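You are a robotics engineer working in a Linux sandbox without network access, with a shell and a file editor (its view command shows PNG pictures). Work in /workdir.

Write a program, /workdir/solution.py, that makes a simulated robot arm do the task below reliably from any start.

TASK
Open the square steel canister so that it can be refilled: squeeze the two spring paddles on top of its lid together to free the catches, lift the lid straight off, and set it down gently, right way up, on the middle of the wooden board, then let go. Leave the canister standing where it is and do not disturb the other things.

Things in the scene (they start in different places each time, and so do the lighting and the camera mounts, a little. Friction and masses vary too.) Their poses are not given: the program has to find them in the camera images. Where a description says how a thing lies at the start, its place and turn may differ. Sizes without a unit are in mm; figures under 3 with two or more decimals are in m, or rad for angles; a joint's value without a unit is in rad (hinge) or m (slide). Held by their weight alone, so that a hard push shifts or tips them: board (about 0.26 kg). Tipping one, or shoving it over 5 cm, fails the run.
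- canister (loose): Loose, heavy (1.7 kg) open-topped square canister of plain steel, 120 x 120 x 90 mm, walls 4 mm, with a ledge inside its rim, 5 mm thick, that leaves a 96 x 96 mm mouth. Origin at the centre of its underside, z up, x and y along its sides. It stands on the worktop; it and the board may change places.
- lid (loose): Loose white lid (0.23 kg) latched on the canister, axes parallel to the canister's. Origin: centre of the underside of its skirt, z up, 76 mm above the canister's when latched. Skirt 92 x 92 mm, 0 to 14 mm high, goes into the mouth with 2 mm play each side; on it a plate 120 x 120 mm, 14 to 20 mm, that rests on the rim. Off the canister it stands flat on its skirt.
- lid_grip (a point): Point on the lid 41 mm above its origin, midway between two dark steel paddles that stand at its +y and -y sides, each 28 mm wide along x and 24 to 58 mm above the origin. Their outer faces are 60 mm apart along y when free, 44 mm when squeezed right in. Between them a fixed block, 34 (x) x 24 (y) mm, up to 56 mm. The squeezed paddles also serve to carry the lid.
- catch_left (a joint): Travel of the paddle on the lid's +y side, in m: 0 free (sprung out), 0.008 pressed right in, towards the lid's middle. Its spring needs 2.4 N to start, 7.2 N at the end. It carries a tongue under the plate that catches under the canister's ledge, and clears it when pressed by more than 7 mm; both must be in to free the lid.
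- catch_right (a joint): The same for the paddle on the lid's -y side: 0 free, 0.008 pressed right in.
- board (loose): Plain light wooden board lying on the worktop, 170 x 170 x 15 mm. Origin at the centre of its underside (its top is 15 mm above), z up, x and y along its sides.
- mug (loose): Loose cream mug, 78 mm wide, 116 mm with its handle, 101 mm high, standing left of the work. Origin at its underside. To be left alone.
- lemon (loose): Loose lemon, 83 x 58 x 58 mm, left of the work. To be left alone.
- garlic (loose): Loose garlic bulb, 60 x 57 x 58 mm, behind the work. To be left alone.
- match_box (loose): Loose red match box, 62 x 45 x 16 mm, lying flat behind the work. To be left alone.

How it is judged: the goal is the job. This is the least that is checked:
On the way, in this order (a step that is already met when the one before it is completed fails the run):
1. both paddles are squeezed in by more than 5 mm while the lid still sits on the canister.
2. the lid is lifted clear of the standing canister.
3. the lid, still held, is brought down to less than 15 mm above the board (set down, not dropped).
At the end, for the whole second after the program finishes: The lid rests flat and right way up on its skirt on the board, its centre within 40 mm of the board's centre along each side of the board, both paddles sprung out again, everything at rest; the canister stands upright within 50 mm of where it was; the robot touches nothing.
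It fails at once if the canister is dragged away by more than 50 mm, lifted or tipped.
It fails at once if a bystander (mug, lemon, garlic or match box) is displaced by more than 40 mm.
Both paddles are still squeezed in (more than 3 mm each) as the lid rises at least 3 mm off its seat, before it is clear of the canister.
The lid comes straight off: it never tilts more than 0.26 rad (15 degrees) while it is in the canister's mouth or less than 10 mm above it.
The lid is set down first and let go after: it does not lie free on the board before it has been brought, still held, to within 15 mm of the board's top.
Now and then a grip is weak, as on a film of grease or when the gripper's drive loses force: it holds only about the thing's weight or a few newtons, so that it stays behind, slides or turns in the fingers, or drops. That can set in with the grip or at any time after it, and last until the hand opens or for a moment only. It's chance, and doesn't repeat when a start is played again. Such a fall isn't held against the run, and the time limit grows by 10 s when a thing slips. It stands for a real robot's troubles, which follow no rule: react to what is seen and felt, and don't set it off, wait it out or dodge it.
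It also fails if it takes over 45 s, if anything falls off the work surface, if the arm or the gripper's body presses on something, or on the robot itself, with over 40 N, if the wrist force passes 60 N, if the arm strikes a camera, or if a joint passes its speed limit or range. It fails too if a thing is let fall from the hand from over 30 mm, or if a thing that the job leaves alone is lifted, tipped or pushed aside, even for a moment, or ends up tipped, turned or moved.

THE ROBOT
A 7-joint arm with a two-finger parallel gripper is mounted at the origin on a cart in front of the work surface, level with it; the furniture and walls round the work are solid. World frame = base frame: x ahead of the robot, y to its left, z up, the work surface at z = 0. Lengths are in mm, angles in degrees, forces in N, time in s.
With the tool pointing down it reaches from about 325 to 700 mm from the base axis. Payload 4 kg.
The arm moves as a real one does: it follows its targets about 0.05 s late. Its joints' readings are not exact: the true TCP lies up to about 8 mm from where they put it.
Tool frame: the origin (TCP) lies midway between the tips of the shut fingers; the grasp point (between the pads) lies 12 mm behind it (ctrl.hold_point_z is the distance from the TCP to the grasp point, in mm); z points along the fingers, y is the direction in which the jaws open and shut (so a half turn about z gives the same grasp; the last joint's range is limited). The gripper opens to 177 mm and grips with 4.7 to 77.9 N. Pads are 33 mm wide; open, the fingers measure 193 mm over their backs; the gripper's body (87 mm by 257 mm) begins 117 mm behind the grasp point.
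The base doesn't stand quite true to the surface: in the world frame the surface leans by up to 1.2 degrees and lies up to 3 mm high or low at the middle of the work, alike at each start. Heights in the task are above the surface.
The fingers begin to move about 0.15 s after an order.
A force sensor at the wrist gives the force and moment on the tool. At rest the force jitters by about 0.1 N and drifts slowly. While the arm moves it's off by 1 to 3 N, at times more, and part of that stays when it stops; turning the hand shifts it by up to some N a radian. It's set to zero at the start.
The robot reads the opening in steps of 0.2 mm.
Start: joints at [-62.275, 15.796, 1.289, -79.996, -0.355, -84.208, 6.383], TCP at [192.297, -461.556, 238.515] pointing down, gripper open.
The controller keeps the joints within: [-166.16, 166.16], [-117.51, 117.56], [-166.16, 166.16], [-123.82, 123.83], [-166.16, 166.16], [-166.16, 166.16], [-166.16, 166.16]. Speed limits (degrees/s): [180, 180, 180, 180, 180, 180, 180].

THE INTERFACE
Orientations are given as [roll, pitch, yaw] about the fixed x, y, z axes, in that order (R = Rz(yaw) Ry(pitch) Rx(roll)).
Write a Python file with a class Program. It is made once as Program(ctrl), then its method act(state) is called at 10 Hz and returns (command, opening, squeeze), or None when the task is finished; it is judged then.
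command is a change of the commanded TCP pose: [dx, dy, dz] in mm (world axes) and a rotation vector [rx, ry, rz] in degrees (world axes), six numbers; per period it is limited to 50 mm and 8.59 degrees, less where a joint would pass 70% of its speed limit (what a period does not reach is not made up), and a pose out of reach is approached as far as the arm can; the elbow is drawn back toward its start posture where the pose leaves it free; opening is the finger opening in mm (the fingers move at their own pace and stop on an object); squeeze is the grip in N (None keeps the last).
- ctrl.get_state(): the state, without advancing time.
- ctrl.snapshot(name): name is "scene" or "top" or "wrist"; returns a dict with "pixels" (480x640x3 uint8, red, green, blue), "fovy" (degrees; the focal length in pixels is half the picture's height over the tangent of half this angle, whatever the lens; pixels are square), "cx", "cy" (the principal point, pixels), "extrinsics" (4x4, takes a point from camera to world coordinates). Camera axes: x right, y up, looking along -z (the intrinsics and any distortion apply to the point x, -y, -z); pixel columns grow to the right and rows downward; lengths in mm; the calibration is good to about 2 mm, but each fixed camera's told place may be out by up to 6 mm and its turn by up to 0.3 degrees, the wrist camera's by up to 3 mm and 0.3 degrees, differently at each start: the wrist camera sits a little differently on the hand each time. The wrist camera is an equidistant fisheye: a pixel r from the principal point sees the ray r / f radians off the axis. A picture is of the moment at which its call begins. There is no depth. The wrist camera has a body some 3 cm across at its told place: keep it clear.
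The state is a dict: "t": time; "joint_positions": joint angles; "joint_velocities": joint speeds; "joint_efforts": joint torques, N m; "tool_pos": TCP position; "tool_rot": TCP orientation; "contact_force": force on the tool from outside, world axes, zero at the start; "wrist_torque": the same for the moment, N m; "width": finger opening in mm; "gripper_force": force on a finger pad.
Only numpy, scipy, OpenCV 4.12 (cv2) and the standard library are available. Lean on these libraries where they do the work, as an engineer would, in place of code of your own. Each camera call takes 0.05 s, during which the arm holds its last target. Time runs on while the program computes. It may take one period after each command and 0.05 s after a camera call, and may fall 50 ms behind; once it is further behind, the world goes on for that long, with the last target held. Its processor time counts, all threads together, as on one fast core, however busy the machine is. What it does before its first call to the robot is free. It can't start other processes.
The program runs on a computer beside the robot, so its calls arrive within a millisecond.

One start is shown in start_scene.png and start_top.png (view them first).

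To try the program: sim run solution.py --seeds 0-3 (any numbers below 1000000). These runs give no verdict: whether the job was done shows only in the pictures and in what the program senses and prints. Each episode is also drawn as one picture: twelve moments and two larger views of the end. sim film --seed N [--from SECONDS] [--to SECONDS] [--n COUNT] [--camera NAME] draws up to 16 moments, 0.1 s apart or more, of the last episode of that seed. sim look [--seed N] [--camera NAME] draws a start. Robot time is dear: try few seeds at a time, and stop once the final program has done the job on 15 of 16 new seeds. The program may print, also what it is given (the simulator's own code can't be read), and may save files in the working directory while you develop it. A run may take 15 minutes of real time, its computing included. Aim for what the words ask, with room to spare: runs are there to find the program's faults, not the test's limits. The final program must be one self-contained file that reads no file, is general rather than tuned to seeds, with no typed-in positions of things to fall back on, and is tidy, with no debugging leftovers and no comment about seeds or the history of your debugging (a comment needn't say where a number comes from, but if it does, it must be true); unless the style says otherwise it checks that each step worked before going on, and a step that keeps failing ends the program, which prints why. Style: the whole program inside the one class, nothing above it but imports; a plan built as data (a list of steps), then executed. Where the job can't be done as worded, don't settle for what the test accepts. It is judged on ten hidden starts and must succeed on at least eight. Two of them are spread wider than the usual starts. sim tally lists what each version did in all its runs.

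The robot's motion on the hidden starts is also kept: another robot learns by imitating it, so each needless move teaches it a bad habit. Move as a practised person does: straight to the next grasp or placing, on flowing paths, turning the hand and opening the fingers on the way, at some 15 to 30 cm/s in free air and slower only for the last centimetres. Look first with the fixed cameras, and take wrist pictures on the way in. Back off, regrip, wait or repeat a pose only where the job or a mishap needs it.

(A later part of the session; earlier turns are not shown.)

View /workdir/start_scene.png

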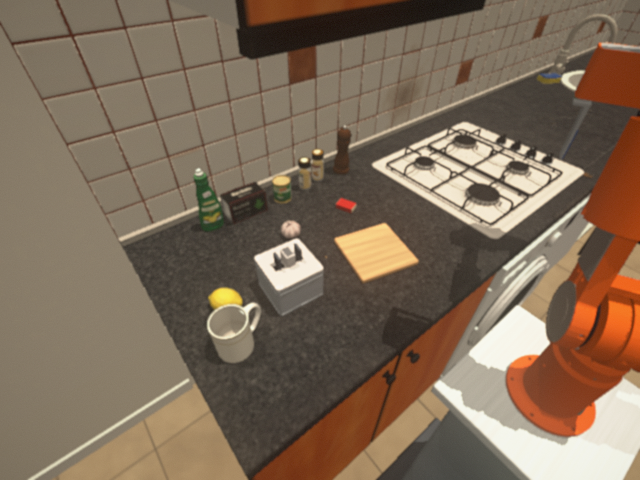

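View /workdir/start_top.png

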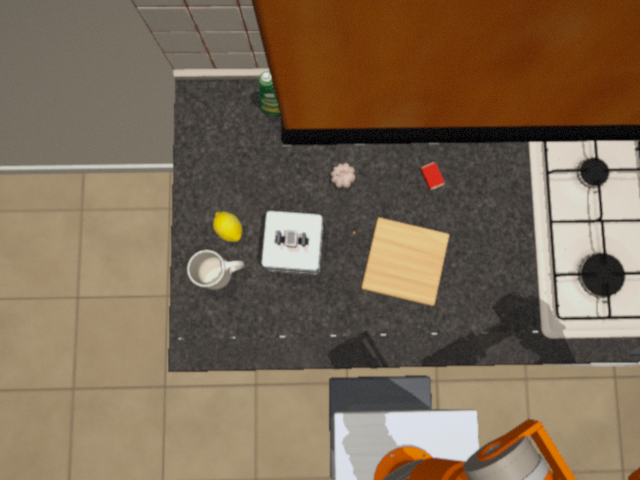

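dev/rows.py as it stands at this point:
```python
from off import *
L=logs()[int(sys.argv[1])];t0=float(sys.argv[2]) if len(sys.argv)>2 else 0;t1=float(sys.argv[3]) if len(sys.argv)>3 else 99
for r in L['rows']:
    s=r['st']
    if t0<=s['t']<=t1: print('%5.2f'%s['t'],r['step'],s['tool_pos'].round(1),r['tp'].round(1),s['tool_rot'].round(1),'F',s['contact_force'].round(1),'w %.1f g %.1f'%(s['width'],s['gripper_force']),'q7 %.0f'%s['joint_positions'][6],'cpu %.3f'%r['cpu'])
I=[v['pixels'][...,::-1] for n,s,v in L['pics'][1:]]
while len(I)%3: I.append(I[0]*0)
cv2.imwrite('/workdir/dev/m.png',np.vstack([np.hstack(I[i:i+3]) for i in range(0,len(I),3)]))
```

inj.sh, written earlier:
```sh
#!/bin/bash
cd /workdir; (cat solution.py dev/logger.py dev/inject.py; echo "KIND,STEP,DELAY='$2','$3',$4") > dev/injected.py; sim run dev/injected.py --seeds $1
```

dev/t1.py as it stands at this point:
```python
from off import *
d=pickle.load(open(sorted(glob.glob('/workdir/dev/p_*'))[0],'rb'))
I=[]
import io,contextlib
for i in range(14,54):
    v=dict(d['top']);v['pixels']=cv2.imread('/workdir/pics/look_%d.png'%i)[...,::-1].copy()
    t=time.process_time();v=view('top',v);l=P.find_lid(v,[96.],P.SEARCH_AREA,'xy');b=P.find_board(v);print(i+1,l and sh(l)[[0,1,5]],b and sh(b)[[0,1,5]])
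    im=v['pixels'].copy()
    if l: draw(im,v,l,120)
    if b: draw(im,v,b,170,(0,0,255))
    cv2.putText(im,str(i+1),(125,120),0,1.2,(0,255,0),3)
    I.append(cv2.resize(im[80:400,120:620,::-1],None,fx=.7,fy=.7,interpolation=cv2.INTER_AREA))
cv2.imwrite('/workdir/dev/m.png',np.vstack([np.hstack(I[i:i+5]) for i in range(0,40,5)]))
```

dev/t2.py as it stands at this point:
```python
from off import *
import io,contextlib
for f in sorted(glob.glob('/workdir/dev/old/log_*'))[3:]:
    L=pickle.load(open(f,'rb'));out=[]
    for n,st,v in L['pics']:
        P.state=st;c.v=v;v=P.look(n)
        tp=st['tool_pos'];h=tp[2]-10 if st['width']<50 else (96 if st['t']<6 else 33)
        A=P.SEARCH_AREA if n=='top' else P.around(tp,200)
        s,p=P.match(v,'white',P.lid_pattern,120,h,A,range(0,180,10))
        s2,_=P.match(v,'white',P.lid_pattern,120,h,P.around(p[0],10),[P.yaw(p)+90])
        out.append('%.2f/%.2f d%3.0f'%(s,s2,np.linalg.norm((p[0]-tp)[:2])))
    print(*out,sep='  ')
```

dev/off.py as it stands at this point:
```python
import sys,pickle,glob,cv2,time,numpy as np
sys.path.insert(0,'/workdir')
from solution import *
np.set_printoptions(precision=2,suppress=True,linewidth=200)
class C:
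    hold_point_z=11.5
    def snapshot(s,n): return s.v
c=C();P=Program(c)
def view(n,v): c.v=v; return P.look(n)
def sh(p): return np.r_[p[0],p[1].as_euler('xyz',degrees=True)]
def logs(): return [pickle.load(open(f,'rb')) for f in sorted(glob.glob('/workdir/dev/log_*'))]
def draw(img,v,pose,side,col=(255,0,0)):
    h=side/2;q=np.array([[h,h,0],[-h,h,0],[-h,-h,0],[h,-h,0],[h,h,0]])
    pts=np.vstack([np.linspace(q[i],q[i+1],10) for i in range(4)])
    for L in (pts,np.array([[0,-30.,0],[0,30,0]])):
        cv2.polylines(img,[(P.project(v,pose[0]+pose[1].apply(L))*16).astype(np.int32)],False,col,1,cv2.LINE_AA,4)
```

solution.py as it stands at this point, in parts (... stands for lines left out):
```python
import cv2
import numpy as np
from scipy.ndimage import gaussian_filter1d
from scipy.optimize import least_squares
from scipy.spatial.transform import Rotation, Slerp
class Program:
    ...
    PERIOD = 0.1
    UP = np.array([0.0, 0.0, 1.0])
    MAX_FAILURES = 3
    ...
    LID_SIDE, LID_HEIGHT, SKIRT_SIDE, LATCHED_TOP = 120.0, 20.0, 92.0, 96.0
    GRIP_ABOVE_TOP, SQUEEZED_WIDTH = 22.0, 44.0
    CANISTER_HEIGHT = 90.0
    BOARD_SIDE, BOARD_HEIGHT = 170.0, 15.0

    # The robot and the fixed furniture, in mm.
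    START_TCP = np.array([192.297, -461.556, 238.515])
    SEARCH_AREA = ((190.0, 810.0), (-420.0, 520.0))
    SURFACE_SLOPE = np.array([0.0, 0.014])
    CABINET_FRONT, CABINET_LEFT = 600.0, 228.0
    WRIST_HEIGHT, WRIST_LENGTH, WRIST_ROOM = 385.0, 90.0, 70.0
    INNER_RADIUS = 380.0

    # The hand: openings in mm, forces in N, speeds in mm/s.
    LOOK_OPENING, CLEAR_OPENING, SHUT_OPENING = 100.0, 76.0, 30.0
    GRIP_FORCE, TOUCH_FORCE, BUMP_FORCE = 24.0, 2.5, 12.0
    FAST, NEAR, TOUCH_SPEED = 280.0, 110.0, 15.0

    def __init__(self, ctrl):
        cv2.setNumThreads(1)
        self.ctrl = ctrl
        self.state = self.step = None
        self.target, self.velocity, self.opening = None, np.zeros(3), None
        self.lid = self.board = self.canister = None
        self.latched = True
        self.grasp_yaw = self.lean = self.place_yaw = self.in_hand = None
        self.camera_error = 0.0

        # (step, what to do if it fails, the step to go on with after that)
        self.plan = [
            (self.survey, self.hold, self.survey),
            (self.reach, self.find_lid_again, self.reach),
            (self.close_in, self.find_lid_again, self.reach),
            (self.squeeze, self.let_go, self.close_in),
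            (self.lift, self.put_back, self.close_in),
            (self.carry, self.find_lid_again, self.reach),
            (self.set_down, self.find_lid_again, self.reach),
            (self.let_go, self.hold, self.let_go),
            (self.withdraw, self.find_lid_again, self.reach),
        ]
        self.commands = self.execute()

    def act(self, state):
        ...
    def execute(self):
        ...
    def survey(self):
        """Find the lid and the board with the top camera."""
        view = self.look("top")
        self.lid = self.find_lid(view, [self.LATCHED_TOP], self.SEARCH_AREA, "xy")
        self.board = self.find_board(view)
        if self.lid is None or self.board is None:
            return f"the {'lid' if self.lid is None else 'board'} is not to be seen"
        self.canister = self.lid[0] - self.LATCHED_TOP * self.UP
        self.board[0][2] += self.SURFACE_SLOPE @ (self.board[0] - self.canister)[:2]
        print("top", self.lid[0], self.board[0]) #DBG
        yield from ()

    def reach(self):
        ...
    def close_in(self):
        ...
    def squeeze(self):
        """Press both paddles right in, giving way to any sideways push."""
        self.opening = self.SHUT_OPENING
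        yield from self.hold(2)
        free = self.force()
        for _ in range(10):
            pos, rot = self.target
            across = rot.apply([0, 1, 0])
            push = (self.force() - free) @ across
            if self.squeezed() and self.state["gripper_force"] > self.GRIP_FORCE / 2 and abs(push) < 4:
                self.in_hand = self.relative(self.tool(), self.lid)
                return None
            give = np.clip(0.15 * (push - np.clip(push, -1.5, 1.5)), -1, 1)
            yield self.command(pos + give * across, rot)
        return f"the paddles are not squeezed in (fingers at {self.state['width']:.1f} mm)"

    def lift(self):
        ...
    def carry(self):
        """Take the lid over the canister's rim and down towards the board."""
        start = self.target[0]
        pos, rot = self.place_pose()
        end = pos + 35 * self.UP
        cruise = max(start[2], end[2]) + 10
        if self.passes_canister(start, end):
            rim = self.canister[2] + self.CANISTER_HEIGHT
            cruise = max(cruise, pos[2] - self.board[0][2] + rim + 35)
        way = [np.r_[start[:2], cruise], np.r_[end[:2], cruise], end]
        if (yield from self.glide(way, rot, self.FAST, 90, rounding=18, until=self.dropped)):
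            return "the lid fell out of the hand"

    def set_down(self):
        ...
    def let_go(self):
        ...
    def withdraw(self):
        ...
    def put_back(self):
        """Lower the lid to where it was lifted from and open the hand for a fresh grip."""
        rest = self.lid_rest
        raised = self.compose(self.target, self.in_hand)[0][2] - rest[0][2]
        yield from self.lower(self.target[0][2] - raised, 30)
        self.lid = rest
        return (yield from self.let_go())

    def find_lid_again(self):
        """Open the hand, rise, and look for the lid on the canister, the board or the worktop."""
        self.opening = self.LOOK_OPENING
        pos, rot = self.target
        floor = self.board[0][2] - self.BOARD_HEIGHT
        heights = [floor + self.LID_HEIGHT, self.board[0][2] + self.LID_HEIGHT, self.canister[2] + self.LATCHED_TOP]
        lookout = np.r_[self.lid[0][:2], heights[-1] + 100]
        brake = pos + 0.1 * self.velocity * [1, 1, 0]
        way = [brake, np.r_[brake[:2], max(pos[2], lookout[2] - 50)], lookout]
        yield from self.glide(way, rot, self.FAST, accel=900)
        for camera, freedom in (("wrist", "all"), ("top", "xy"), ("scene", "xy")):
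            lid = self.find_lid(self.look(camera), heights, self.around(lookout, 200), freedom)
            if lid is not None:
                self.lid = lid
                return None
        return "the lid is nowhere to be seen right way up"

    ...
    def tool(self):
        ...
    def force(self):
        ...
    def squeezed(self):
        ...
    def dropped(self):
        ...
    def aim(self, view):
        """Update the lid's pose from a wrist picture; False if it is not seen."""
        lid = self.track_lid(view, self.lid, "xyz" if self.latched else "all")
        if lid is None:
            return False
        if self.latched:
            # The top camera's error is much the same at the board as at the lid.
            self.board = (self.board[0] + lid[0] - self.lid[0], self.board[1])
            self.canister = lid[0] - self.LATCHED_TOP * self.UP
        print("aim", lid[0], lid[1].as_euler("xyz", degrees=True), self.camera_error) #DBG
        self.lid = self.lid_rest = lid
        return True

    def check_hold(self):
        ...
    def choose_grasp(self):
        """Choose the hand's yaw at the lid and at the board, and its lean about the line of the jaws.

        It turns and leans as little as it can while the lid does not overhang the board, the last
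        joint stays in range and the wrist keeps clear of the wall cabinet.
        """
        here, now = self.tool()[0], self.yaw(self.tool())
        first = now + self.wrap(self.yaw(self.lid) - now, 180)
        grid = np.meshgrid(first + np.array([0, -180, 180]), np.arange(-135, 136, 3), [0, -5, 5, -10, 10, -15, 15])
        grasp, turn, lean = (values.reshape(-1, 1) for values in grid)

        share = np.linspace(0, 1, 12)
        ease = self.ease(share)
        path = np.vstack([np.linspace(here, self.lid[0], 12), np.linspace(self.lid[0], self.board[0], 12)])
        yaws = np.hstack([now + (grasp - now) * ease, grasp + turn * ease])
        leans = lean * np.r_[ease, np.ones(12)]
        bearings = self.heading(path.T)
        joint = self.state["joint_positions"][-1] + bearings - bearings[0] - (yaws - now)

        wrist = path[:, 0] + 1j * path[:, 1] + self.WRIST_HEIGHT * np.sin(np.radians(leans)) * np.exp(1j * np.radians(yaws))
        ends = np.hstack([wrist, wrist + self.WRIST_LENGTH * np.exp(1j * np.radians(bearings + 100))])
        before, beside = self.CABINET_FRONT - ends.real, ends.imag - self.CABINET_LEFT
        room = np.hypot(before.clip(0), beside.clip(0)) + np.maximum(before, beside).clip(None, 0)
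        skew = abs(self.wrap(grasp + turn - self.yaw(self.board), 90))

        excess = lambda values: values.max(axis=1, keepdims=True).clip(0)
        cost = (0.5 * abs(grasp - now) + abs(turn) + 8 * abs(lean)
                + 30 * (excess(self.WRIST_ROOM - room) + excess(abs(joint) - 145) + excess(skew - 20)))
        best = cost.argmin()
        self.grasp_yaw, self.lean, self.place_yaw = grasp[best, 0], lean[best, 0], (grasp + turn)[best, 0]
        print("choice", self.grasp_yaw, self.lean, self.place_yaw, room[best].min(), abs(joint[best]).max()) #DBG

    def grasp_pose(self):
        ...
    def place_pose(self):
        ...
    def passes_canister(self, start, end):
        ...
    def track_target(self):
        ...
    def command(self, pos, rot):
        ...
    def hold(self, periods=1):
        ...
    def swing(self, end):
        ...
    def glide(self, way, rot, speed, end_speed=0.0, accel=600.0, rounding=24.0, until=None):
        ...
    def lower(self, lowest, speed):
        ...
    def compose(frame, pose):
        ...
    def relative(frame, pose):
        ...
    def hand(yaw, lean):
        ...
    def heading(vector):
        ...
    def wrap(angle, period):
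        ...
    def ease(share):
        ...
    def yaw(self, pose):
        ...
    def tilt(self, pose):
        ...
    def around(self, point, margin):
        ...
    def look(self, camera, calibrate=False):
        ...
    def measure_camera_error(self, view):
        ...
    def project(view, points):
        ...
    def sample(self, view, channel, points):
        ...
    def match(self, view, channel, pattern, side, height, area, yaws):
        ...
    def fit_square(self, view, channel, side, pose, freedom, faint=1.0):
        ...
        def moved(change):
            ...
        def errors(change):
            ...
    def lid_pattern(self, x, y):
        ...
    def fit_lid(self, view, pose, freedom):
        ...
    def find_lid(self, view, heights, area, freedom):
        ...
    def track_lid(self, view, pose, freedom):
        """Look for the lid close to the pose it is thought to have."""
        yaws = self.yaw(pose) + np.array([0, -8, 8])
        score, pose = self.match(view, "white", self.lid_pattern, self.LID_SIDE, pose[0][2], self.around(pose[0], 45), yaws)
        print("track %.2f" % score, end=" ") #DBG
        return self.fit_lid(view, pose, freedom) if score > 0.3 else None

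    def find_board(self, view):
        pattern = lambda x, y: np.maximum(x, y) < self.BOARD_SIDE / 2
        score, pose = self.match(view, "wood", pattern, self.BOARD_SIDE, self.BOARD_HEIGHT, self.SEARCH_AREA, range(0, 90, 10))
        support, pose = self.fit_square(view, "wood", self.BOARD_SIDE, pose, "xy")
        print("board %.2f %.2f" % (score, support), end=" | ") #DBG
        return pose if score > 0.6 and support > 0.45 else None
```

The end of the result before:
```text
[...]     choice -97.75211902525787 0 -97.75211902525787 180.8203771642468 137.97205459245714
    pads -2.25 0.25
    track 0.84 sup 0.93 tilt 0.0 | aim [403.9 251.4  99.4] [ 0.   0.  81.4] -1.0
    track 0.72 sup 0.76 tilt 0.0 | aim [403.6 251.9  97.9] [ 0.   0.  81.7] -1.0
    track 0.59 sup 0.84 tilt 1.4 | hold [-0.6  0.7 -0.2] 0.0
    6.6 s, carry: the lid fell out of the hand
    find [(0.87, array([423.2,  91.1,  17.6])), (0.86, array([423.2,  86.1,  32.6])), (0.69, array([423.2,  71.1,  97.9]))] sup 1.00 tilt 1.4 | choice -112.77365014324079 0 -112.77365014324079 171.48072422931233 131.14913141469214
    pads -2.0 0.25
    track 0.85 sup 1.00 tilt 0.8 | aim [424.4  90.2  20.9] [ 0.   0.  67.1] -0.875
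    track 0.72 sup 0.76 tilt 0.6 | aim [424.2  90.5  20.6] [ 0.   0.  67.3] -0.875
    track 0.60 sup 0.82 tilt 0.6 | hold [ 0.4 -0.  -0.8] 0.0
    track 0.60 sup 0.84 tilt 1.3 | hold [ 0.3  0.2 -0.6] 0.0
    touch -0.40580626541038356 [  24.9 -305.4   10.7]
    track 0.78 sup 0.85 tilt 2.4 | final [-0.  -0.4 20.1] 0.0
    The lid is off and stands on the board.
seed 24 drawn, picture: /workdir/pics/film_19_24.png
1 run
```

```bash
cd /workdir; dev/inj.sh 25 drop carry 0.0; dev/inj.sh 26 drop carry 0.4; dev/inj.sh 28 weak carry 0.5; dev/inj.sh 29 drop carry 1.0; ls -t pics | head -4
```

```text
seed 25: ran (12.6 s)
  peaks (forces smoothed over 0.04 s; joint_speed as a share of its limit): {'wrist_N': 7.01, 'joint_speed': 0.21}
  printed:
    find [(0.89, array([ 465., -190.,   96.]))] sup 1.00 tilt 0.0 | board 0.97 1.00 | top [ 467.8 -197.2   96. ] [429.2  79.8  18.9]
    choice -61.33437393176774 0 -61.33437393176774 112.21215855266075 78.15406035804688
    pads -1.75 0.25
    track 0.91 sup 1.00 tilt 0.0 | aim [ 472.3 -203.1   93. ] [  0.    0.  118.1] -0.75
    track 0.73 sup 0.79 tilt 0.0 | aim [ 472.2 -203.1   92.9] [  0.    0.  118.4] -0.75
    track 0.66 sup 0.81 tilt 1.7 | hold [-0.2  0.3 -0.5] 0.0
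    4.5 s, carry: the lid fell out of the hand
    find [(0.54, array([ 371.9, -358.9,   20.8])), (0.55, array([ 461.9, -173.9,   35.8])), (0.81, array([ 461.9, -188.9,   92.9]))] sup 0.91 tilt 3.4 | choice -59.48987637388086 0 -59.48987637388086 116.81988322950792 76.42510131215084
    pads -1.75 0.25
    track 0.83 sup 0.99 tilt 3.3 | aim [ 463.9 -189.6  106.5] [  0.    0.  120.6] -0.75
    track 0.67 sup 0.61 tilt 3.8 | aim [ 464.9 -189.7  108.5] [  0.    0.  120.8] -0.75
    track 0.61 sup 0.54 tilt 3.8 | hold [-0.4  1.2 -3.1] 0.0
    track 0.70 sup 0.64 tilt 4.0 | hold [ 0.2 -0.5  0.6] 0.0
    touch 2.551415022187946 [-38.5 277.   18.9]
    track 0.82 sup 0.84 tilt 2.3 | final [-0.5 -1.6 19.2] 0.0
    The lid is off and stands on the board.
seed 25 drawn, picture: /workdir/pics/film_20_25.png
1 run
seed 26: ran (13.6 s)
  peaks (forces smoothed over 0.04 s; joint_speed as a share of its limit): {'wrist_N': 5.4, 'joint_speed': 0.33}
  printed:
    find [(0.96, array([515., -55.,  96.]))] sup 0.99 tilt 0.0 | board 0.97 1.00 | top [513.3 -54.5  96. ] [425.1 212.1  18.7]
    choice -77.54778282300116 0 -86.54778282300116 86.7082341712744 119.34776074101363
    pads -0.5 2.25
    track 0.86 sup 1.00 tilt 0.0 | aim [522.7 -61.5  96.1] [  0.    0.  101.7] 0.875
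    track 0.69 sup 0.80 tilt 0.0 | aim [522.6 -61.6  96.2] [  0.    0.  101.9] 0.875
    track 0.59 sup 0.76 tilt 2.3 | hold [-0.  -0.3  0.1] 0.0
    5.4 s, carry: the lid fell out of the hand
    find [(0.77, array([485.8,  77.6,  23.9])), (0.74, array([485.8,  77.6,  38.9])), (0.66, array([520.8, -57.4,  96.2]))] sup 1.00 tilt 9.9 | choice -76.22339712901724 0 -88.22339712901724 112.86112975219197 121.2684619019659
    pads -0.5 2.25
    track 0.84 sup 0.97 tilt 12.2 | aim [487.   71.5  29.3] [ -1.5 -12.1 103.6] 0.875
    track 0.70 sup 0.71 tilt 8.4 | aim [486.1  74.2  28. ] [ -1.5  -8.3 103.3] 0.875
    track 0.51 sup 0.85 tilt 10.8 | hold [ 0.3 -1.6  1.1] 10.811412726550543
    track 0.56 sup 0.69 tilt 3.7 | hold [-0.6 -0.   2.2] 0.0
    touch 2.5514150221879603 [-88.2 266.6  18.7]
    track 0.79 sup 0.90 tilt 2.6 | final [ 0.5 -1.2 19.4] 0.0
    The lid is off and stands on the board.
seed 26 drawn, picture: /workdir/pics/film_21_26.png
1 run
seed 28: ran (9.9 s)
  peaks (forces smoothed over 0.04 s; joint_speed as a share of its limit): {'wrist_N': 9.35, 'joint_speed': 0.19}
  printed:
    find [(0.96, array([500.,  20.,  96.]))] sup 0.99 tilt 0.0 | board 0.95 1.00 | top [500.4  19.6  96. ] [369.3 253.5  18.3]
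    choice -11.263045782801669 0 0.7369542171983312 99.58652015506766 40.013629223108325
    pads -0.25 1.5
    track 0.87 sup 1.00 tilt 0.0 | aim [506.    7.7  94.9] [  0.    0.  168.2] 0.625
    track 0.69 sup 0.78 tilt 0.0 | aim [506.    7.7  94.6] [  0.    0.  168.3] 0.625
    track 0.60 sup 0.85 tilt 1.5 | hold [ 0.2  0.6 -0.3] 0.0
    track 0.57 sup 0.85 tilt 1.5 | hold [ 0.2 -0.1  0.3] 0.0
    touch -1.8844169092095484 [-131.2  233.9   18.3]
    track 0.74 sup 0.81 tilt 3.1 | final [ 0.2 -0.6 18.8] 0.0
    The lid is off and stands on the board.
seed 28 drawn, picture: /workdir/pics/film_22_28.png
1 run
seed 29: ran (15.7 s)
  peaks (forces smoothed over 0.04 s; joint_speed as a share of its limit): {'wrist_N': 4.16, 'joint_speed': 0.4}
  printed:
    find [(0.97, array([455., -10.,  96.]))] sup 1.00 tilt 0.0 | board 0.92 1.00 | top [455.7 -11.4  96. ] [480.7 213.4  18.1]
    choice -102.66172821819023 0 -102.66172821819023 119.258436060988 132.88028659564083
    pads 0.5 3.25
    track 0.83 sup 0.99 tilt 0.0 | aim [461.2 -16.9  96.3] [ 0.   0.  76.5] 1.875
    track 0.72 sup 0.74 tilt 0.0 | aim [461.1 -17.   96. ] [ 0.   0.  76.7] 1.875
    track 0.64 sup 0.80 tilt 1.1 | hold [-0.4  0.7  0.5] 0.0
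    5.9 s, carry: the lid fell out of the hand
    find [(0.82, array([517.8, 210.8,  23.2])), (0.84, array([512.8, 210.8,  38.2])), (0.64, array([512.8, 200.8,  96. ]))] sup 0.91 tilt 1.5 | choice 54.023914559168404 0 66.0239145591684 85.23505583367921 134.94248827617366
    pads 0.25 3.5
    track 0.83 sup 1.00 tilt 0.9 | aim [513.  209.8  39.6] [ 0.   0.  54.1] 1.875
    track 0.73 sup 0.80 tilt 0.3 | aim [512.9 210.   38.6] [ 0.   0.  53.8] 1.875
    track 0.63 sup 0.85 tilt 0.4 | hold [-0.5  1.   0.8] 0.0
    track 0.62 sup 0.85 tilt 0.5 | hold [ 0.   0.1 -0.1] 0.0
    touch 1.0728043783887742 [ 25.1 224.8  18.1]
    track 0.78 sup 0.93 tilt 0.2 | final [-0.6  0.6 21.5] 0.0
    The lid is off and stands on the board.
seed 29 drawn, picture: /workdir/pics/film_23_29.png
1 run
film_23_29.png
film_22_28.png
film_21_26.png
film_20_25.png
```

View /workdir/pics/film_21_26.png

```bash
cd /workdir; python3 dev/rows.py 0 3.3 5.3; python3 dev/rows.py 2 3.8 8.2;  python3 dev/rows.py 3 7.5 7.6
```

View /workdir/dev/m.png

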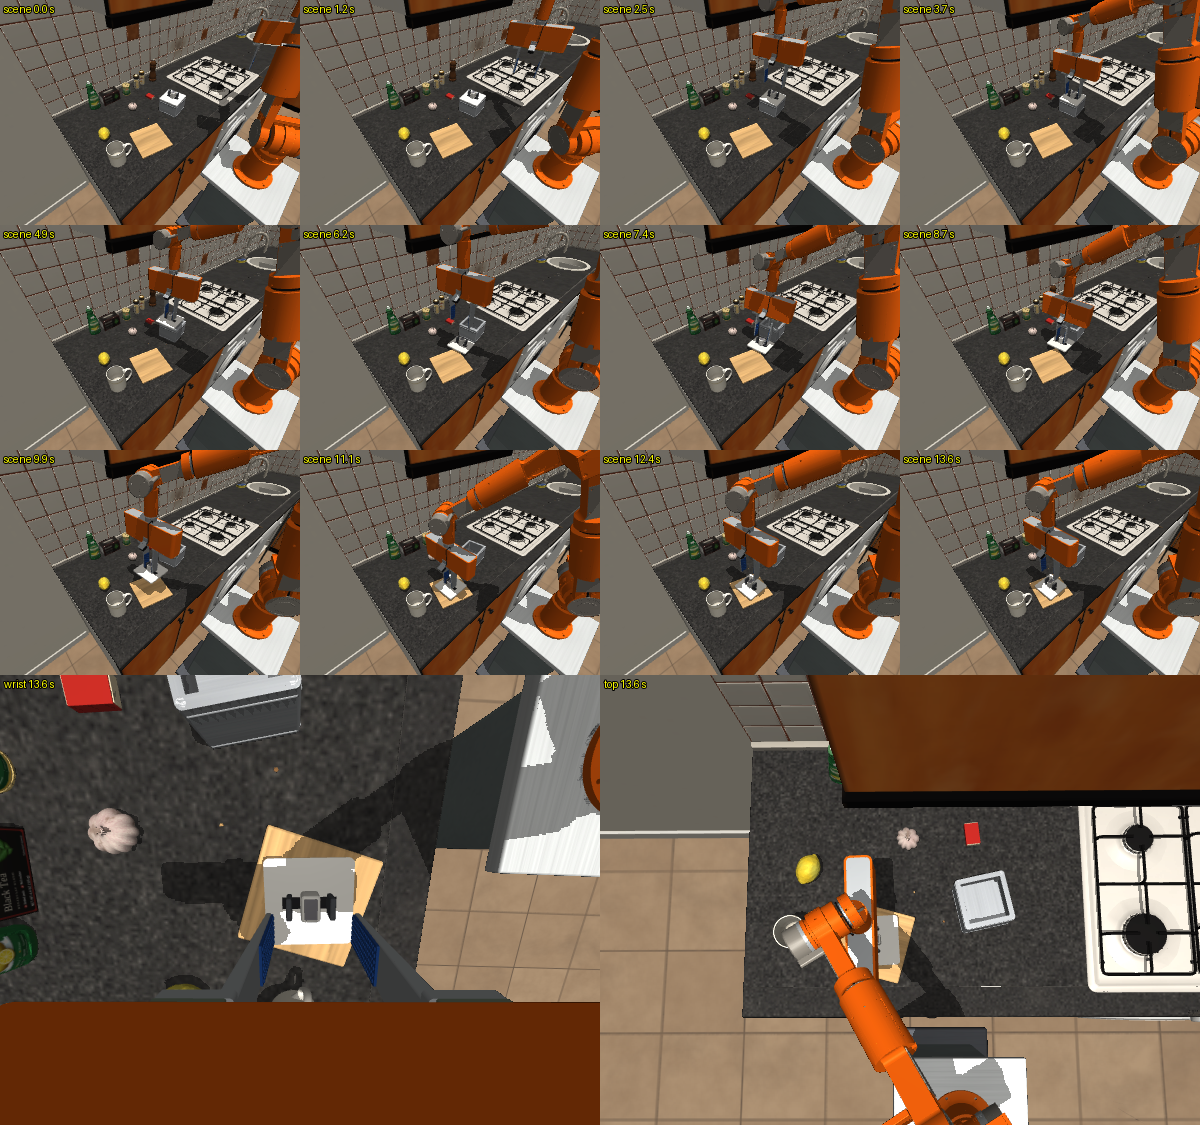

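```text
 3.35 squeeze [ 492.  -183.1  104.4] [ 493.2 -183.4  105.2] [-179.9    0.1   23.2] F [-4.2  2.9 -0. ] w 71.7 g 0.0 q7 -34 cpu 0.000
 3.45 squeeze [ 491.5 -183.1  104.2] [ 493.2 -183.4  105.2] [-179.9    0.1   23.2] F [-4.4  3.3  1.1] w 54.5 g 4.3 q7 -34 cpu 0.000
 3.55 lift [ 491.8 -182.9  104.4] [ 493.2 -183.4  106.5] [-179.9    0.1   23.2] F [-4.4  2.5 -2.1] w 42.8 g 24.0 q7 -34 cpu 0.002
 3.65 lift [ 492.6 -183.   104.7] [ 493.2 -183.4  104.4] [-179.9    0.    23.2] F [-4.6  2.4 -3. ] w 49.2 g 5.5 q7 -34 cpu 0.000
 3.75 lift [ 492.9 -183.2  104.9] [ 493.2 -183.4  104.4] [-180.     0.    23.2] F [-5.   2.6 -2.8] w 52.1 g 4.8 q7 -34 cpu 0.000
 3.85 lift [ 492.7 -183.3  104.4] [ 493.2 -183.4  104.4] [-180.     0.    23.2] F [-4.1  2.8 -0.1] w 42.8 g 24.0 q7 -34 cpu 0.000
 3.95 lift [ 492.7 -183.2  104.2] [ 493.2 -183.4  104.4] [-180.     0.    23.2] F [-4.4  2.4 -1.6] w 47.3 g 6.0 q7 -34 cpu 0.000
 4.05 close_in [ 492.8 -183.3  104.3] [ 494.  -182.2  105. ] [-180.     0.    23.2] F [-4.3  2.6 -0.3] w 64.5 g 0.0 q7 -35 cpu 0.039
 4.20 squeeze [ 493.9 -183.1  104.9] [ 494.  -182.2  105. ] [180.   -0.   23.1] F [-4.   2.7 -0.3] w 75.5 g 0.0 q7 -34 cpu 0.000
 4.30 squeeze [ 494.8 -182.2  105.2] [ 494.  -182.2  105. ] [179.9  -0.1  22.9] F [-4.1  2.6 -0.4] w 76.0 g 0.0 q7 -34 cpu 0.000
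 4.40 squeeze [ 494.6 -182.4  105.1] [ 494.  -182.2  105. ] [179.9  -0.1  22.9] F [-4.3  2.6 -0.5] w 71.7 g 0.0 q7 -34 cpu 0.000
 4.50 squeeze [ 494.6 -182.5  105.1] [ 494.  -182.2  105. ] [179.9  -0.1  22.9] F [-4.2  2.5 -0.1] w 54.5 g 4.3 q7 -35 cpu 0.000
 4.60 lift [ 494.8 -182.5  105.3] [ 494.  -182.2  106.4] [179.9  -0.1  22.7] F [-3.7  2.8  1.7] w 42.8 g 23.7 q7 -34 cpu 0.002
 4.70 lift [ 494.2 -182.2  105.5] [ 494.  -182.2  110.3] [180.   -0.   22.8] F [-3.9  2.6 -2.7] w 42.8 g 24.0 q7 -35 cpu 0.001
 4.80 lift [ 493.3 -181.9  107.1] [ 494.  -182.2  116.5] [-179.9    0.1   23. ] F [-4.2  2.7 -3.2] w 42.8 g 24.0 q7 -35 cpu 0.000
 4.90 lift [ 493.2 -182.1  111. ] [ 494.  -182.2  123. ] [-179.8    0.2   23. ] F [-4.3  1.8 -3.5] w 42.8 g 24.0 q7 -35 cpu 0.000
 5.00 carry [ 493.5 -182.   118.1] [ 494.  -181.1  132.6] [-179.8    0.2   22.9] F [-3.5  3.1 -2.8] w 42.8 g 24.0 q7 -35 cpu 0.053
 5.15 carry [ 492.7 -181.2  126.9] [ 494.  -176.3  145.5] [-179.8    0.2   22.9] F [-4.7  2.9 -3.9] w 42.8 g 24.0 q7 -35 cpu 0.000
 5.25 carry [ 493.  -179.3  139.3] [ 494.  -164.8  152.3] [-179.9    0.1   22.5] F [-3.8  2.2 -3.6] w 42.8 g 24.0 q7 -35 cpu 0.000
 3.85 carry [ 471.8 -202.9  116.4] [ 472.  -202.1  130.6] [179.9   0.2 -61.9] F [-0.   0.2 -2.6] w 42.8 g 23.8 q7 46 cpu 0.068
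 4.00 carry [ 471.  -202.2  125.1] [ 471.4 -197.7  143.2] [179.8   0.2 -61.9] F [ 0.2  0.8 -4.3] w 42.8 g 23.8 q7 46 cpu 0.000
 4.10 carry [ 471.1 -200.4  137.1] [ 470.  -187.4  150.2] [179.9   0.1 -61.9] F [ 0.1 -0.8 -2.9] w 47.3 g 6.1 q7 47 cpu 0.000
 4.20 carry [ 469.9 -195.3  148.1] [ 467.5 -169.8  152.3] [-180.    -0.2  -62.2] F [ 0.2 -1.7 -0. ] w 60.9 g 0.0 q7 47 cpu 0.000
 4.30 carry [ 469.7 -181.9  154.2] [ 464.2 -146.4  152.6] [-179.8   -0.4  -62.4] F [ 3.8 -2.1 -0.1] w 59.3 g 0.0 q7 49 cpu 0.000
 4.40 carry [ 466.1 -158.9  155. ] [ 460.3 -119.5  152.6] [-179.9   -0.2  -62.2] F [ 0.1 -0.7  0.6] w 42.3 g 0.0 q7 51 cpu 0.000
 4.50 carry [ 463.3 -131.5  155. ] [ 458.6 -107.2  153.9] [-179.9   -0.1  -62. ] F [ 1.1 -0.7  0.2] w 31.5 g 0.0 q7 54 cpu 0.001
 4.60 carry [ 459.6 -109.9  155.9] [ 458.4 -104.6  157.8] [-180.     0.1  -61.6] F [-0.   0.1  0.3] w 30.1 g 0.0 q7 56 cpu 0.000
 4.70 carry [ 460.4 -103.8  157.6] [ 459.7 -112.8  164.6] [-179.8   -0.1  -61.6] F [-0.2 -0.3  0.2] w 34.4 g 0.0 q7 57 cpu 0.000
 4.80 carry [ 458.4 -106.3  161.8] [ 462.1 -128.5  174.4] [180.    0.1 -61.5] F [-0.4  0.6 -1.6] w 51.6 g 0.0 q7 56 cpu 0.001
 4.90 carry [ 460.8 -119.7  171.7] [ 464.7 -145.4  184.7] [-180.    -0.1  -61.6] F [ 0.9  0.  -1.2] w 71.5 g 0.0 q7 55 cpu 0.000
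 5.00 carry [ 464.5 -137.1  182.1] [ 466.3 -155.5  190.9] [-179.8   -0.2  -61.6] F [-0.6  0.2 -0.4] w 91.3 g 0.0 q7 53 cpu 0.000
 5.10 carry [ 465.9 -153.3  190.2] [ 466.9 -158.9  192.9] [-179.8   -0.3  -62. ] F [-0.1 -2.3 -0. ] w 98.9 g 0.0 q7 51 cpu 0.000
 5.20 reach [ 464.9 -162.1  193.7] [ 466.3 -165.2  195.9] [-180.    -0.3  -62.3] F [-0.9 -1.3  0.2] w 99.9 g 0.0 q7 50 cpu 0.065
 5.35 reach [ 467.7 -157.9  194.8] [ 465.3 -176.9  201.3] [-179.9    0.1  -61. ] F [ 1.9  5.8 -1.3] w 99.9 g 0.0 q7 49 cpu 0.000
 5.45 reach [ 467.4 -168.3  199.1] [ 464.1 -189.6  207.1] [-179.9    0.   -60.2] F [ 1.2 -0.2 -1.5] w 99.9 g 0.0 q7 47 cpu 0.000
 5.55 reach [ 466.2 -181.4  204.8] [ 463.6 -195.6  206.1] [-179.9   -0.   -59.5] F [ 0.3 -0.   0.2] w 99.9 g 0.0 q7 45 cpu 0.053
 5.70 reach [ 460.9 -195.3  207. ] [ 463.5 -196.4  198.8] [179.8   0.1 -60.2] F [-0.9 -0.8  0.1] w 99.9 g 0.0 q7 44 cpu 0.001
 5.80 reach [ 463.9 -196.1  203.5] [ 463.6 -194.5  188.7] [-180.    -0.   -59.9] F [-0.4 -1.3  0.8] w 95.6 g 0.0 q7 44 cpu 0.000
 5.90 reach [ 466.6 -193.1  194.2] [ 463.7 -192.3  178.7] [-179.8   -0.1  -59.5] F [-0.4  1.2  0.1] w 80.3 g 0.0 q7 44 cpu 0.000
 6.00 reach [ 465.2 -192.3  183.4] [ 463.8 -190.6  168.5] [-179.9   -0.   -59.6] F [-0.1  0.2 -0.1] w 76.5 g 0.0 q7 44 cpu 0.000
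 6.10 reach [ 464.7 -190.9  172.9] [ 463.9 -189.6  159. ] [-179.9   -0.   -59.7] F [-0.9  0.2 -0.6] w 76.0 g 0.0 q7 44 cpu 0.000
 6.20 close_in [ 464.4 -189.7  162.9] [ 464.4 -189.6  150.7] [-180.    -0.   -59.7] F [-0.1  0.8 -0.2] w 76.0 g 0.0 q7 44 cpu 0.069
 6.35 close_in [ 464.  -189.4  154.5] [ 464.8 -189.7  142.3] [180.    0.  -59.7] F [ 0.3  0.1 -0.5] w 76.0 g 0.0 q7 44 cpu 0.000
 6.45 close_in [ 465.2 -189.9  145.8] [ 464.9 -189.7  134. ] [-180.    -0.1  -59.7] F [ 0.4 -0.   0.2] w 76.0 g 0.0 q7 44 cpu 0.000
 6.55 close_in [ 465.2 -189.7  137.3] [ 464.9 -189.7  125.9] [-180.    -0.   -59.7] F [-0.2  0.2 -0.5] w 76.0 g 0.0 q7 44 cpu 0.000
 6.65 close_in [ 465.1 -189.7  129.1] [ 464.9 -189.7  120.7] [-180.    -0.   -59.6] F [-0.  -0.8 -0.4] w 76.0 g 0.0 q7 44 cpu 0.000
 6.75 close_in [ 464.9 -189.6  122.6] [ 464.9 -189.7  119. ] [180.    0.  -59.6] F [-0.1  0.   0.2] w 76.0 g 0.0 q7 44 cpu 0.001
 6.85 squeeze [ 464.8 -189.6  119.4] [ 464.9 -189.7  119. ] [180.    0.  -59.6] F [-0.1  0.   0.2] w 76.0 g 0.0 q7 44 cpu 0.000
 6.95 squeeze [ 465.  -189.7  118.9] [ 464.9 -189.7  119. ] [180.   -0.  -59.5] F [ 0.1 -0.1  0.1] w 76.0 g 0.0 q7 44 cpu 0.000
 7.05 squeeze [ 464.9 -189.7  119. ] [ 464.9 -189.7  119. ] [180.   -0.  -59.5] F [ 0.  -0.1  0. ] w 71.7 g 0.0 q7 44 cpu 0.000
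 7.15 squeeze [ 464.2 -189.6  118.9] [ 464.9 -189.7  119. ] [179.9   0.1 -59.5] F [-0.3 -0.5  0. ] w 54.5 g 4.4 q7 44 cpu 0.000
 7.25 lift [ 464.4 -189.7  118.9] [ 464.9 -189.7  120.3] [180.    0.  -59.6] F [ 0.2 -0.1  2.1] w 42.8 g 23.9 q7 44 cpu 0.002
 7.35 lift [ 464.4 -189.7  118.9] [ 464.9 -189.7  124.2] [180.    0.  -59.6] F [ 0.3 -0.2  2.4] w 42.8 g 23.9 q7 44 cpu 0.000
 7.45 lift [ 463.7 -189.1  119.8] [ 464.9 -189.7  130.5] [179.9   0.2 -59.5] F [-0.4  0.5 -2.6] w 42.8 g 23.9 q7 44 cpu 0.000
 7.55 lift [ 463.4 -188.9  124.3] [ 464.9 -189.7  137. ] [179.8   0.3 -59.5] F [ 0.1  0.4 -2.9] w 42.8 g 23.9 q7 44 cpu 0.000
 7.65 carry [ 464.3 -189.3  132. ] [ 464.4 -185.2  145.5] [179.9   0.2 -59.5] F [ 0.7  0.1 -3.2] w 42.8 g 23.9 q7 44 cpu 0.055
 7.80 carry [ 463.  -188.3  140.4] [ 463.1 -174.2  153. ] [179.8   0.2 -59.7] F [-0.6  0.1 -3.5] w 42.8 g 23.9 q7 44 cpu 0.000
 7.90 carry [ 461.9 -182.6  149.6] [ 460.8 -155.6  155.3] [179.9  -0.  -60. ] F [-0.3 -1.4 -2.1] w 42.8 g 23.9 q7 45 cpu 0.000
 8.00 carry [ 463.3 -166.7  156.4] [ 457.9 -130.9  155.5] [-179.8   -0.2  -60. ] F [ 2.9 -1.7 -2. ] w 42.8 g 23.9 q7 47 cpu 0.000
 8.10 carry [ 460.3 -142.1  157.6] [ 454.5 -102.9  155.5] [-179.8   -0.   -59.7] F [ 1.3 -0.2 -1.4] w 42.8 g 23.9 q7 49 cpu 0.000
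 8.20 carry [ 457.2 -115.   157.6] [451.2 -75.  155.5] [-179.8    0.   -59.8] F [ 0.2 -0.1 -2.6] w 42.8 g 23.9 q7 52 cpu 0.000
 7.55 close_in [486.6  69.8  59. ] [486.3  71.5  46.5] [-178.5   10.7  -76.9] F [ 0.2 -0.9 -0.7] w 76.0 g 0.0 q7 78 cpu 0.000
```

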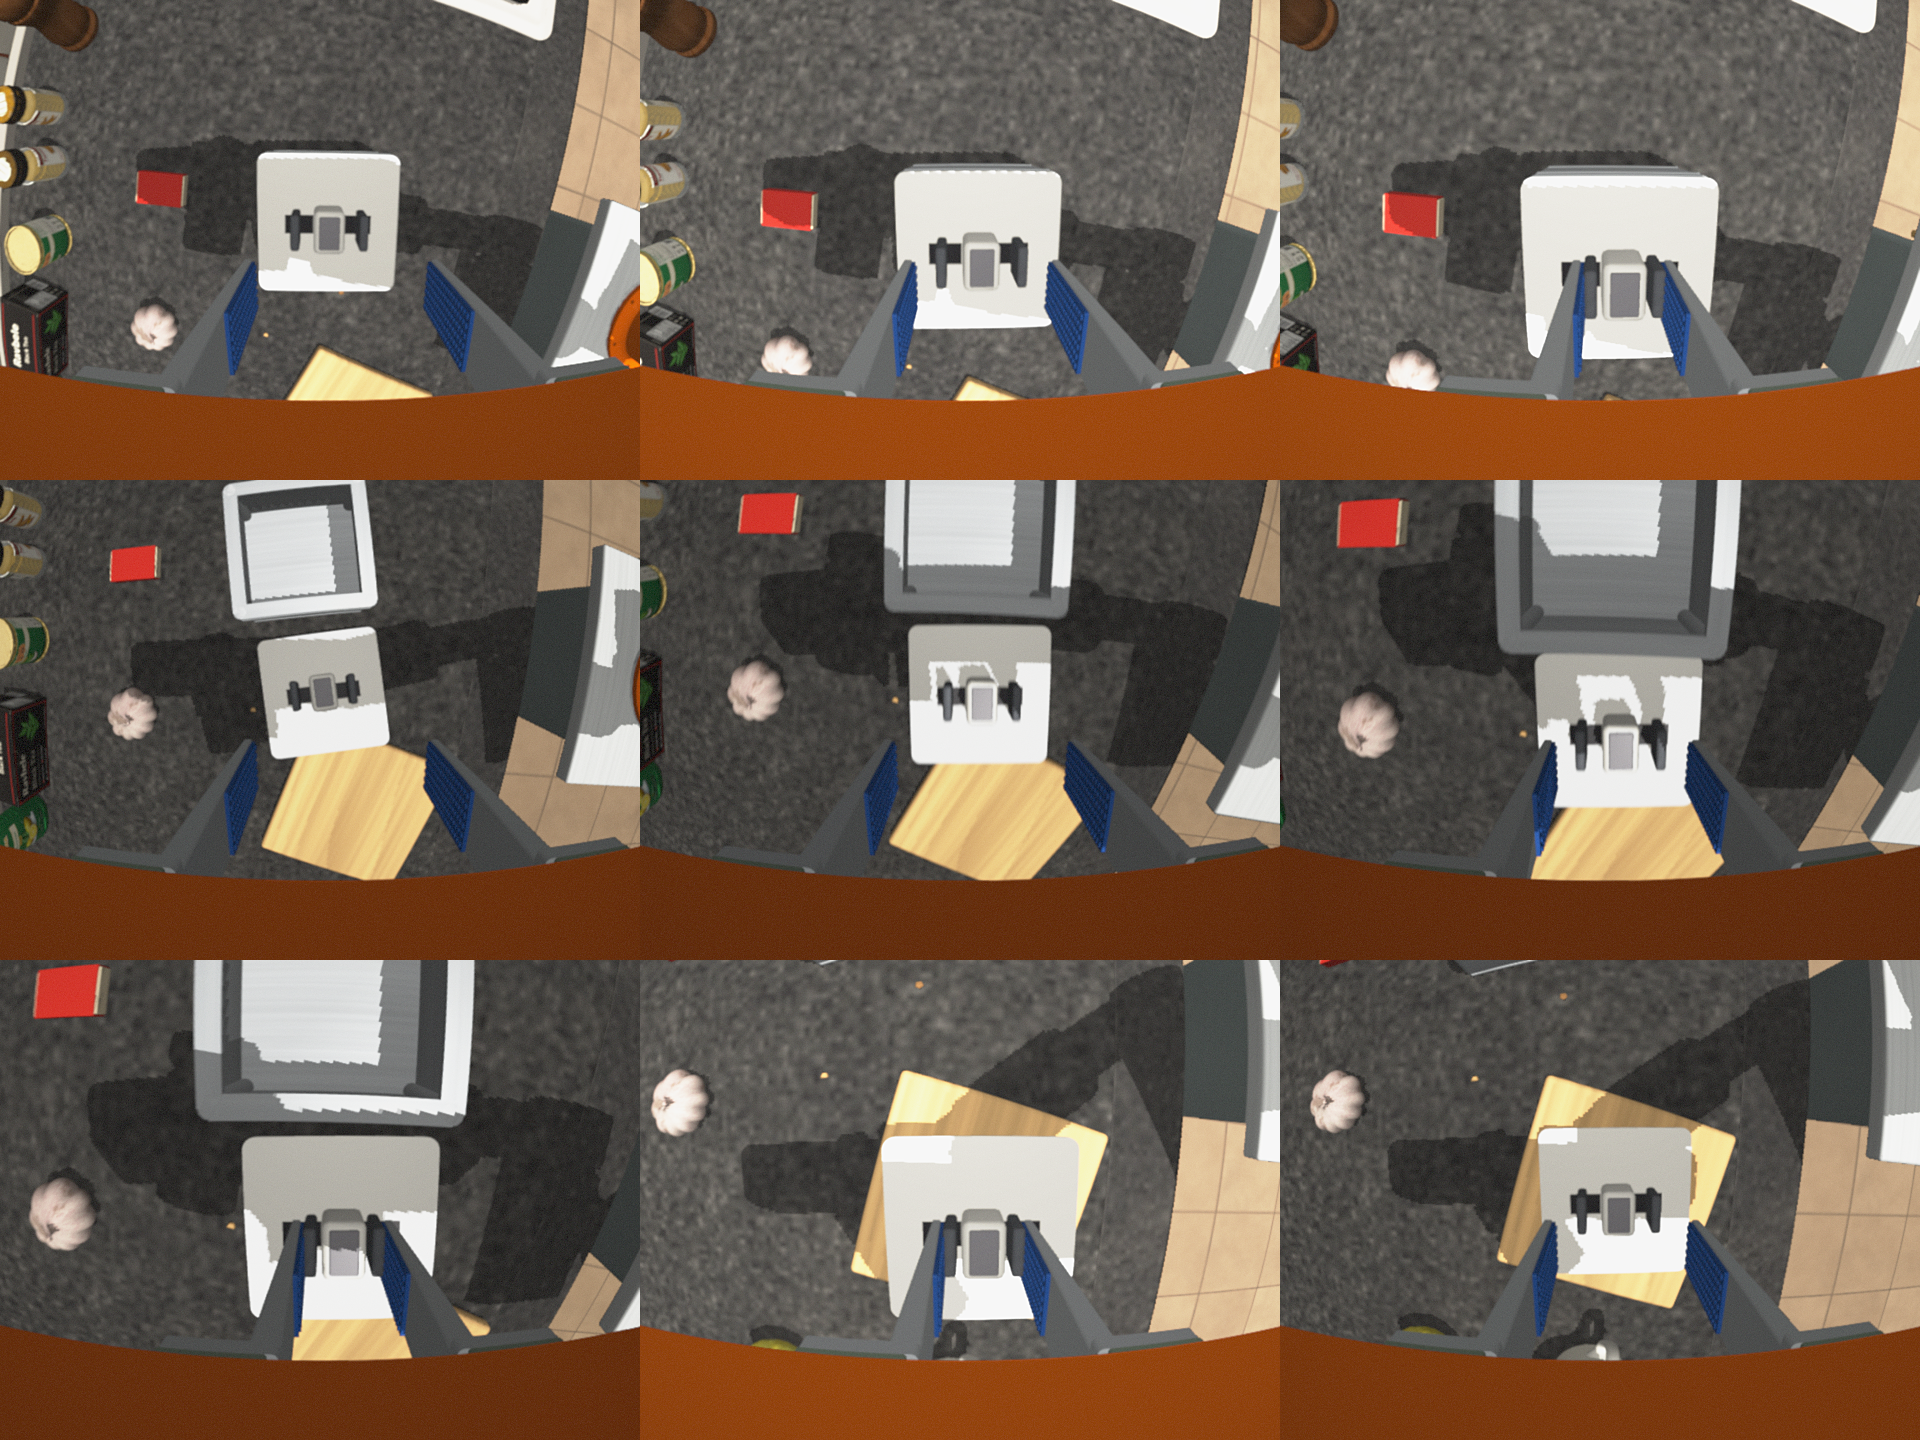

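```bash
cd /workdir; python3 - <<'E'
s=open('solution.py').read()
def rep(a,b):
    global s
    assert s.count(a)==1,a
    s=s.replace(a,b)
rep("((190.0, 810.0), (-420.0, 520.0))","((150.0, 830.0), (-440.0, 560.0))")
rep("24.0, 2.5, 12.0","24.0, 3.0, 12.0")
rep("self.lid = self.board = self.canister = None","self.lid = self.lid_at_rest = self.board = self.canister = None")
rep("self.lid = self.lid_rest = lid","self.lid = self.lid_at_rest = lid")
rep('''        rest = self.lid_rest
        raised = self.compose(self.target, self.in_hand)[0][2] - rest[0][2]
''','''        raised = self.compose(self.target, self.in_hand)[0][2] - self.lid_at_rest[0][2]
''')
rep("self.lid = rest\n","self.lid = self.lid_at_rest\n")
rep("heights[-1] + 100]","heights[-1] + 130]")
rep("max(pos[2], lookout[2] - 50)","max(pos[2], lookout[2] - 70)")
rep("rim + 35)","rim + 38)")
rep("rounding=18","rounding=15")
rep('''f"the paddles are not squeezed in (fingers at''','''f"the paddles are not evenly squeezed in (fingers at''')
rep("        yield from ()\n","        yield from self.hold(0)\n")
rep('''    SURFACE_SLOPE = np.array([0.0, 0.014])
    CABINET_FRONT, CABINET_LEFT = 600.0, 228.0
    WRIST_HEIGHT, WRIST_LENGTH, WRIST_ROOM = 385.0, 90.0, 70.0
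    INNER_RADIUS = 380.0
''','''    SURFACE_SLOPE = np.array([0.0, 0.014])  # rise of the worktop per mm along x and y
    CABINET_FRONT, CABINET_LEFT = 600.0, 228.0  # corner of the wall cabinet, level with the wrist
    WRIST_HEIGHT, WRIST_LENGTH, WRIST_ROOM = 385.0, 90.0, 70.0  # its housing lies across the arm
    INNER_RADIUS = 380.0
''')
rep('''        wrist = path[:, 0] + 1j * path[:, 1] + self.WRIST_HEIGHT * np.sin(np.radians(leans)) * np.exp(1j * np.radians(yaws))
''','''        # Both ends of the wrist's housing seen from above, as x + iy.
        sway = self.WRIST_HEIGHT * np.sin(np.radians(leans))
        wrist = path[:, 0] + 1j * path[:, 1] + sway * np.exp(1j * np.radians(yaws))
''')
rep("abs(joint) - 145","abs(joint) - 148")
rep('''        score, pose = self.match(view, "white", self.lid_pattern, self.LID_SIDE, pose[0][2], self.around(pose[0], 45), yaws)
''','''        area = self.around(pose[0], 45)
        score, pose = self.match(view, "white", self.lid_pattern, self.LID_SIDE, pose[0][2], area, yaws)
''')
rep('''        score, pose = self.match(view, "wood", pattern, self.BOARD_SIDE, self.BOARD_HEIGHT, self.SEARCH_AREA, range(0, 90, 10))
''','''        yaws = range(0, 90, 10)
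        score, pose = self.match(view, "wood", pattern, self.BOARD_SIDE, self.BOARD_HEIGHT, self.SEARCH_AREA, yaws)
''')
open('solution.py','w').write(s)
E
for s in $(seq 55 114); do sim look --seed $s --camera top; done | tail -1
cat > dev/t4.py <<'E'
from off import *
import io,contextlib
d=pickle.load(open(sorted(glob.glob('/workdir/dev/p_*'))[0],'rb'));P.state=d['state'];R=[]
for i in range(2,114):
    v=dict(d['top']);v['pixels']=cv2.imread('/workdir/pics/look_%d.png'%i)[...,::-1].copy();v=view('top',v)
    s,p=P.match(v,'white',P.lid_pattern,120,96.,P.SEARCH_AREA,range(0,180,10))
    s2,_=P.match(v,'white',P.lid_pattern,120,96.,P.around(p[0],15),P.yaw(p)+np.array([80,90,100]))
    o=io.StringIO()
    with contextlib.redirect_stdout(o):
        l=P.lid=P.find_lid(v,[96.],P.SEARCH_AREA,'xy');b=P.board=P.find_board(v)
        if l and b: P.choose_grasp()
    if not(l and b): print(i+1,'FAIL',o.getvalue());continue
    ch=[float(x) for x in o.getvalue().split('choice')[1].split()]
    w=dict(v);w['white']=v['white'].copy();cv2.circle(w['white'],tuple(int(x) for x in P.project(v,l[0])),45,55,-1)
    s3,_=P.match(w,'white',P.lid_pattern,120,96.,P.SEARCH_AREA,range(0,180,10))
    R.append([i+1,s,s-s2,s3,*l[0][:2],*b[0][:2],np.linalg.norm((l[0]-b[0])[:2]),ch[1],ch[2]-ch[0],ch[3],ch[4]])
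R=np.array(R);print(len(R),'seed score axismargin runnerup lidxy boardxy dist lean turn room q7');print(R.min(0));print(R.max(0));print(R[(R[:,9]!=0)|(R[:,2]<0.035)])
for f in sorted(glob.glob('/workdir/dev/old/log_*')+glob.glob('/workdir/dev/log_*')):
    L=pickle.load(open(f,'rb'));q=np.array([r['st']['joint_positions'] for r in L['rows']]);print(abs(q).max(0).round(0),round(max(r['cpu'] for r in L['rows']),3))
E
python3 dev/t4.py
```

```text
picture: /workdir/pics/look_113.png
112 seed score axismargin runnerup lidxy boardxy dist lean turn room q7
[   3.      0.73    0.03    0.53  321.84 -222.74  341.24 -187.73  187.19  -15.    -27.     71.18    8.94]
[114.     0.98   0.07   0.68 556.96 316.67 605.07 305.87 520.43   0.    36.   222.2  148.13]
[[  11.      0.78    0.03    0.63  382.34 -212.93  341.24  305.87  520.43    0.    -18.    188.19   48.02]
 [  20.      0.92    0.03    0.65  498.82  194.29  392.76 -122.3   333.88    0.      0.    101.18  104.11]
 [  23.      0.89    0.03    0.64  465.67 -149.78  482.44  280.62  430.73    0.    -18.    119.85   35.25]
 [  47.      0.96    0.06    0.62  477.56  -81.89  605.07  254.97  360.18  -15.      3.     71.25   97.55]
 [  62.      0.94    0.07    0.59  556.96  254.09  347.34 -177.94  480.2    -5.      0.     74.46   45.68]
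 [  75.      0.95    0.06    0.62  477.41 -150.19  550.14  225.47  382.64   -5.      0.     83.41   27.2 ]
 [ 100.      0.97    0.06    0.61  479.42  -83.17  576.64  234.46  332.18  -10.    -15.     77.91   55.82]]
[62. 29. 21. 93.  6. 84. 35.] 0.075
[ 62.  19.  32. 111.   5.  84. 145.] 0.068
[ 62.  21.  13. 110.   3.  84.  78.] 0.082
[ 62.  24.  17. 103.  12.  84. 122.] 0.066
[ 62.  20.  23. 110.   5.  84.  43.] 0.07
[ 62.  28.  20. 103.   8.  84. 136.] 0.081
[ 62.  20.  18.  89.   5.  87. 101.] 0.085
[62. 16. 18. 98.  3. 86. 37.] 0.076
[ 62.  25.  28. 100.   9.  85.  71.] 0.105
[ 62.  37.  17. 102.  17.  84.  54.] 0.076
[ 62.  43.  22. 107.  24.  84. 101.] 0.073
[ 62.  23.  27. 102.   8.  84.  25.] 0.071
[ 62.  25.  22. 102.   7.  84.  45.] 0.056
[ 62.  24.  31. 102.   5.  84.  86.] 0.083
[ 62.  21.  28. 111.   7.  84. 115.] 0.071
[ 62.  22.  11. 102.   4.  84. 140.] 0.095
[ 62.  25.  30. 101.   8.  84.  84.] 0.101
[ 62.  23.  23. 104.   7.  84.  48.] 0.079
[ 62.  25.  26. 109.   8.  84. 108.] 0.078
[ 62.  30.  29. 102.  16.  84.  61.] 0.113
```

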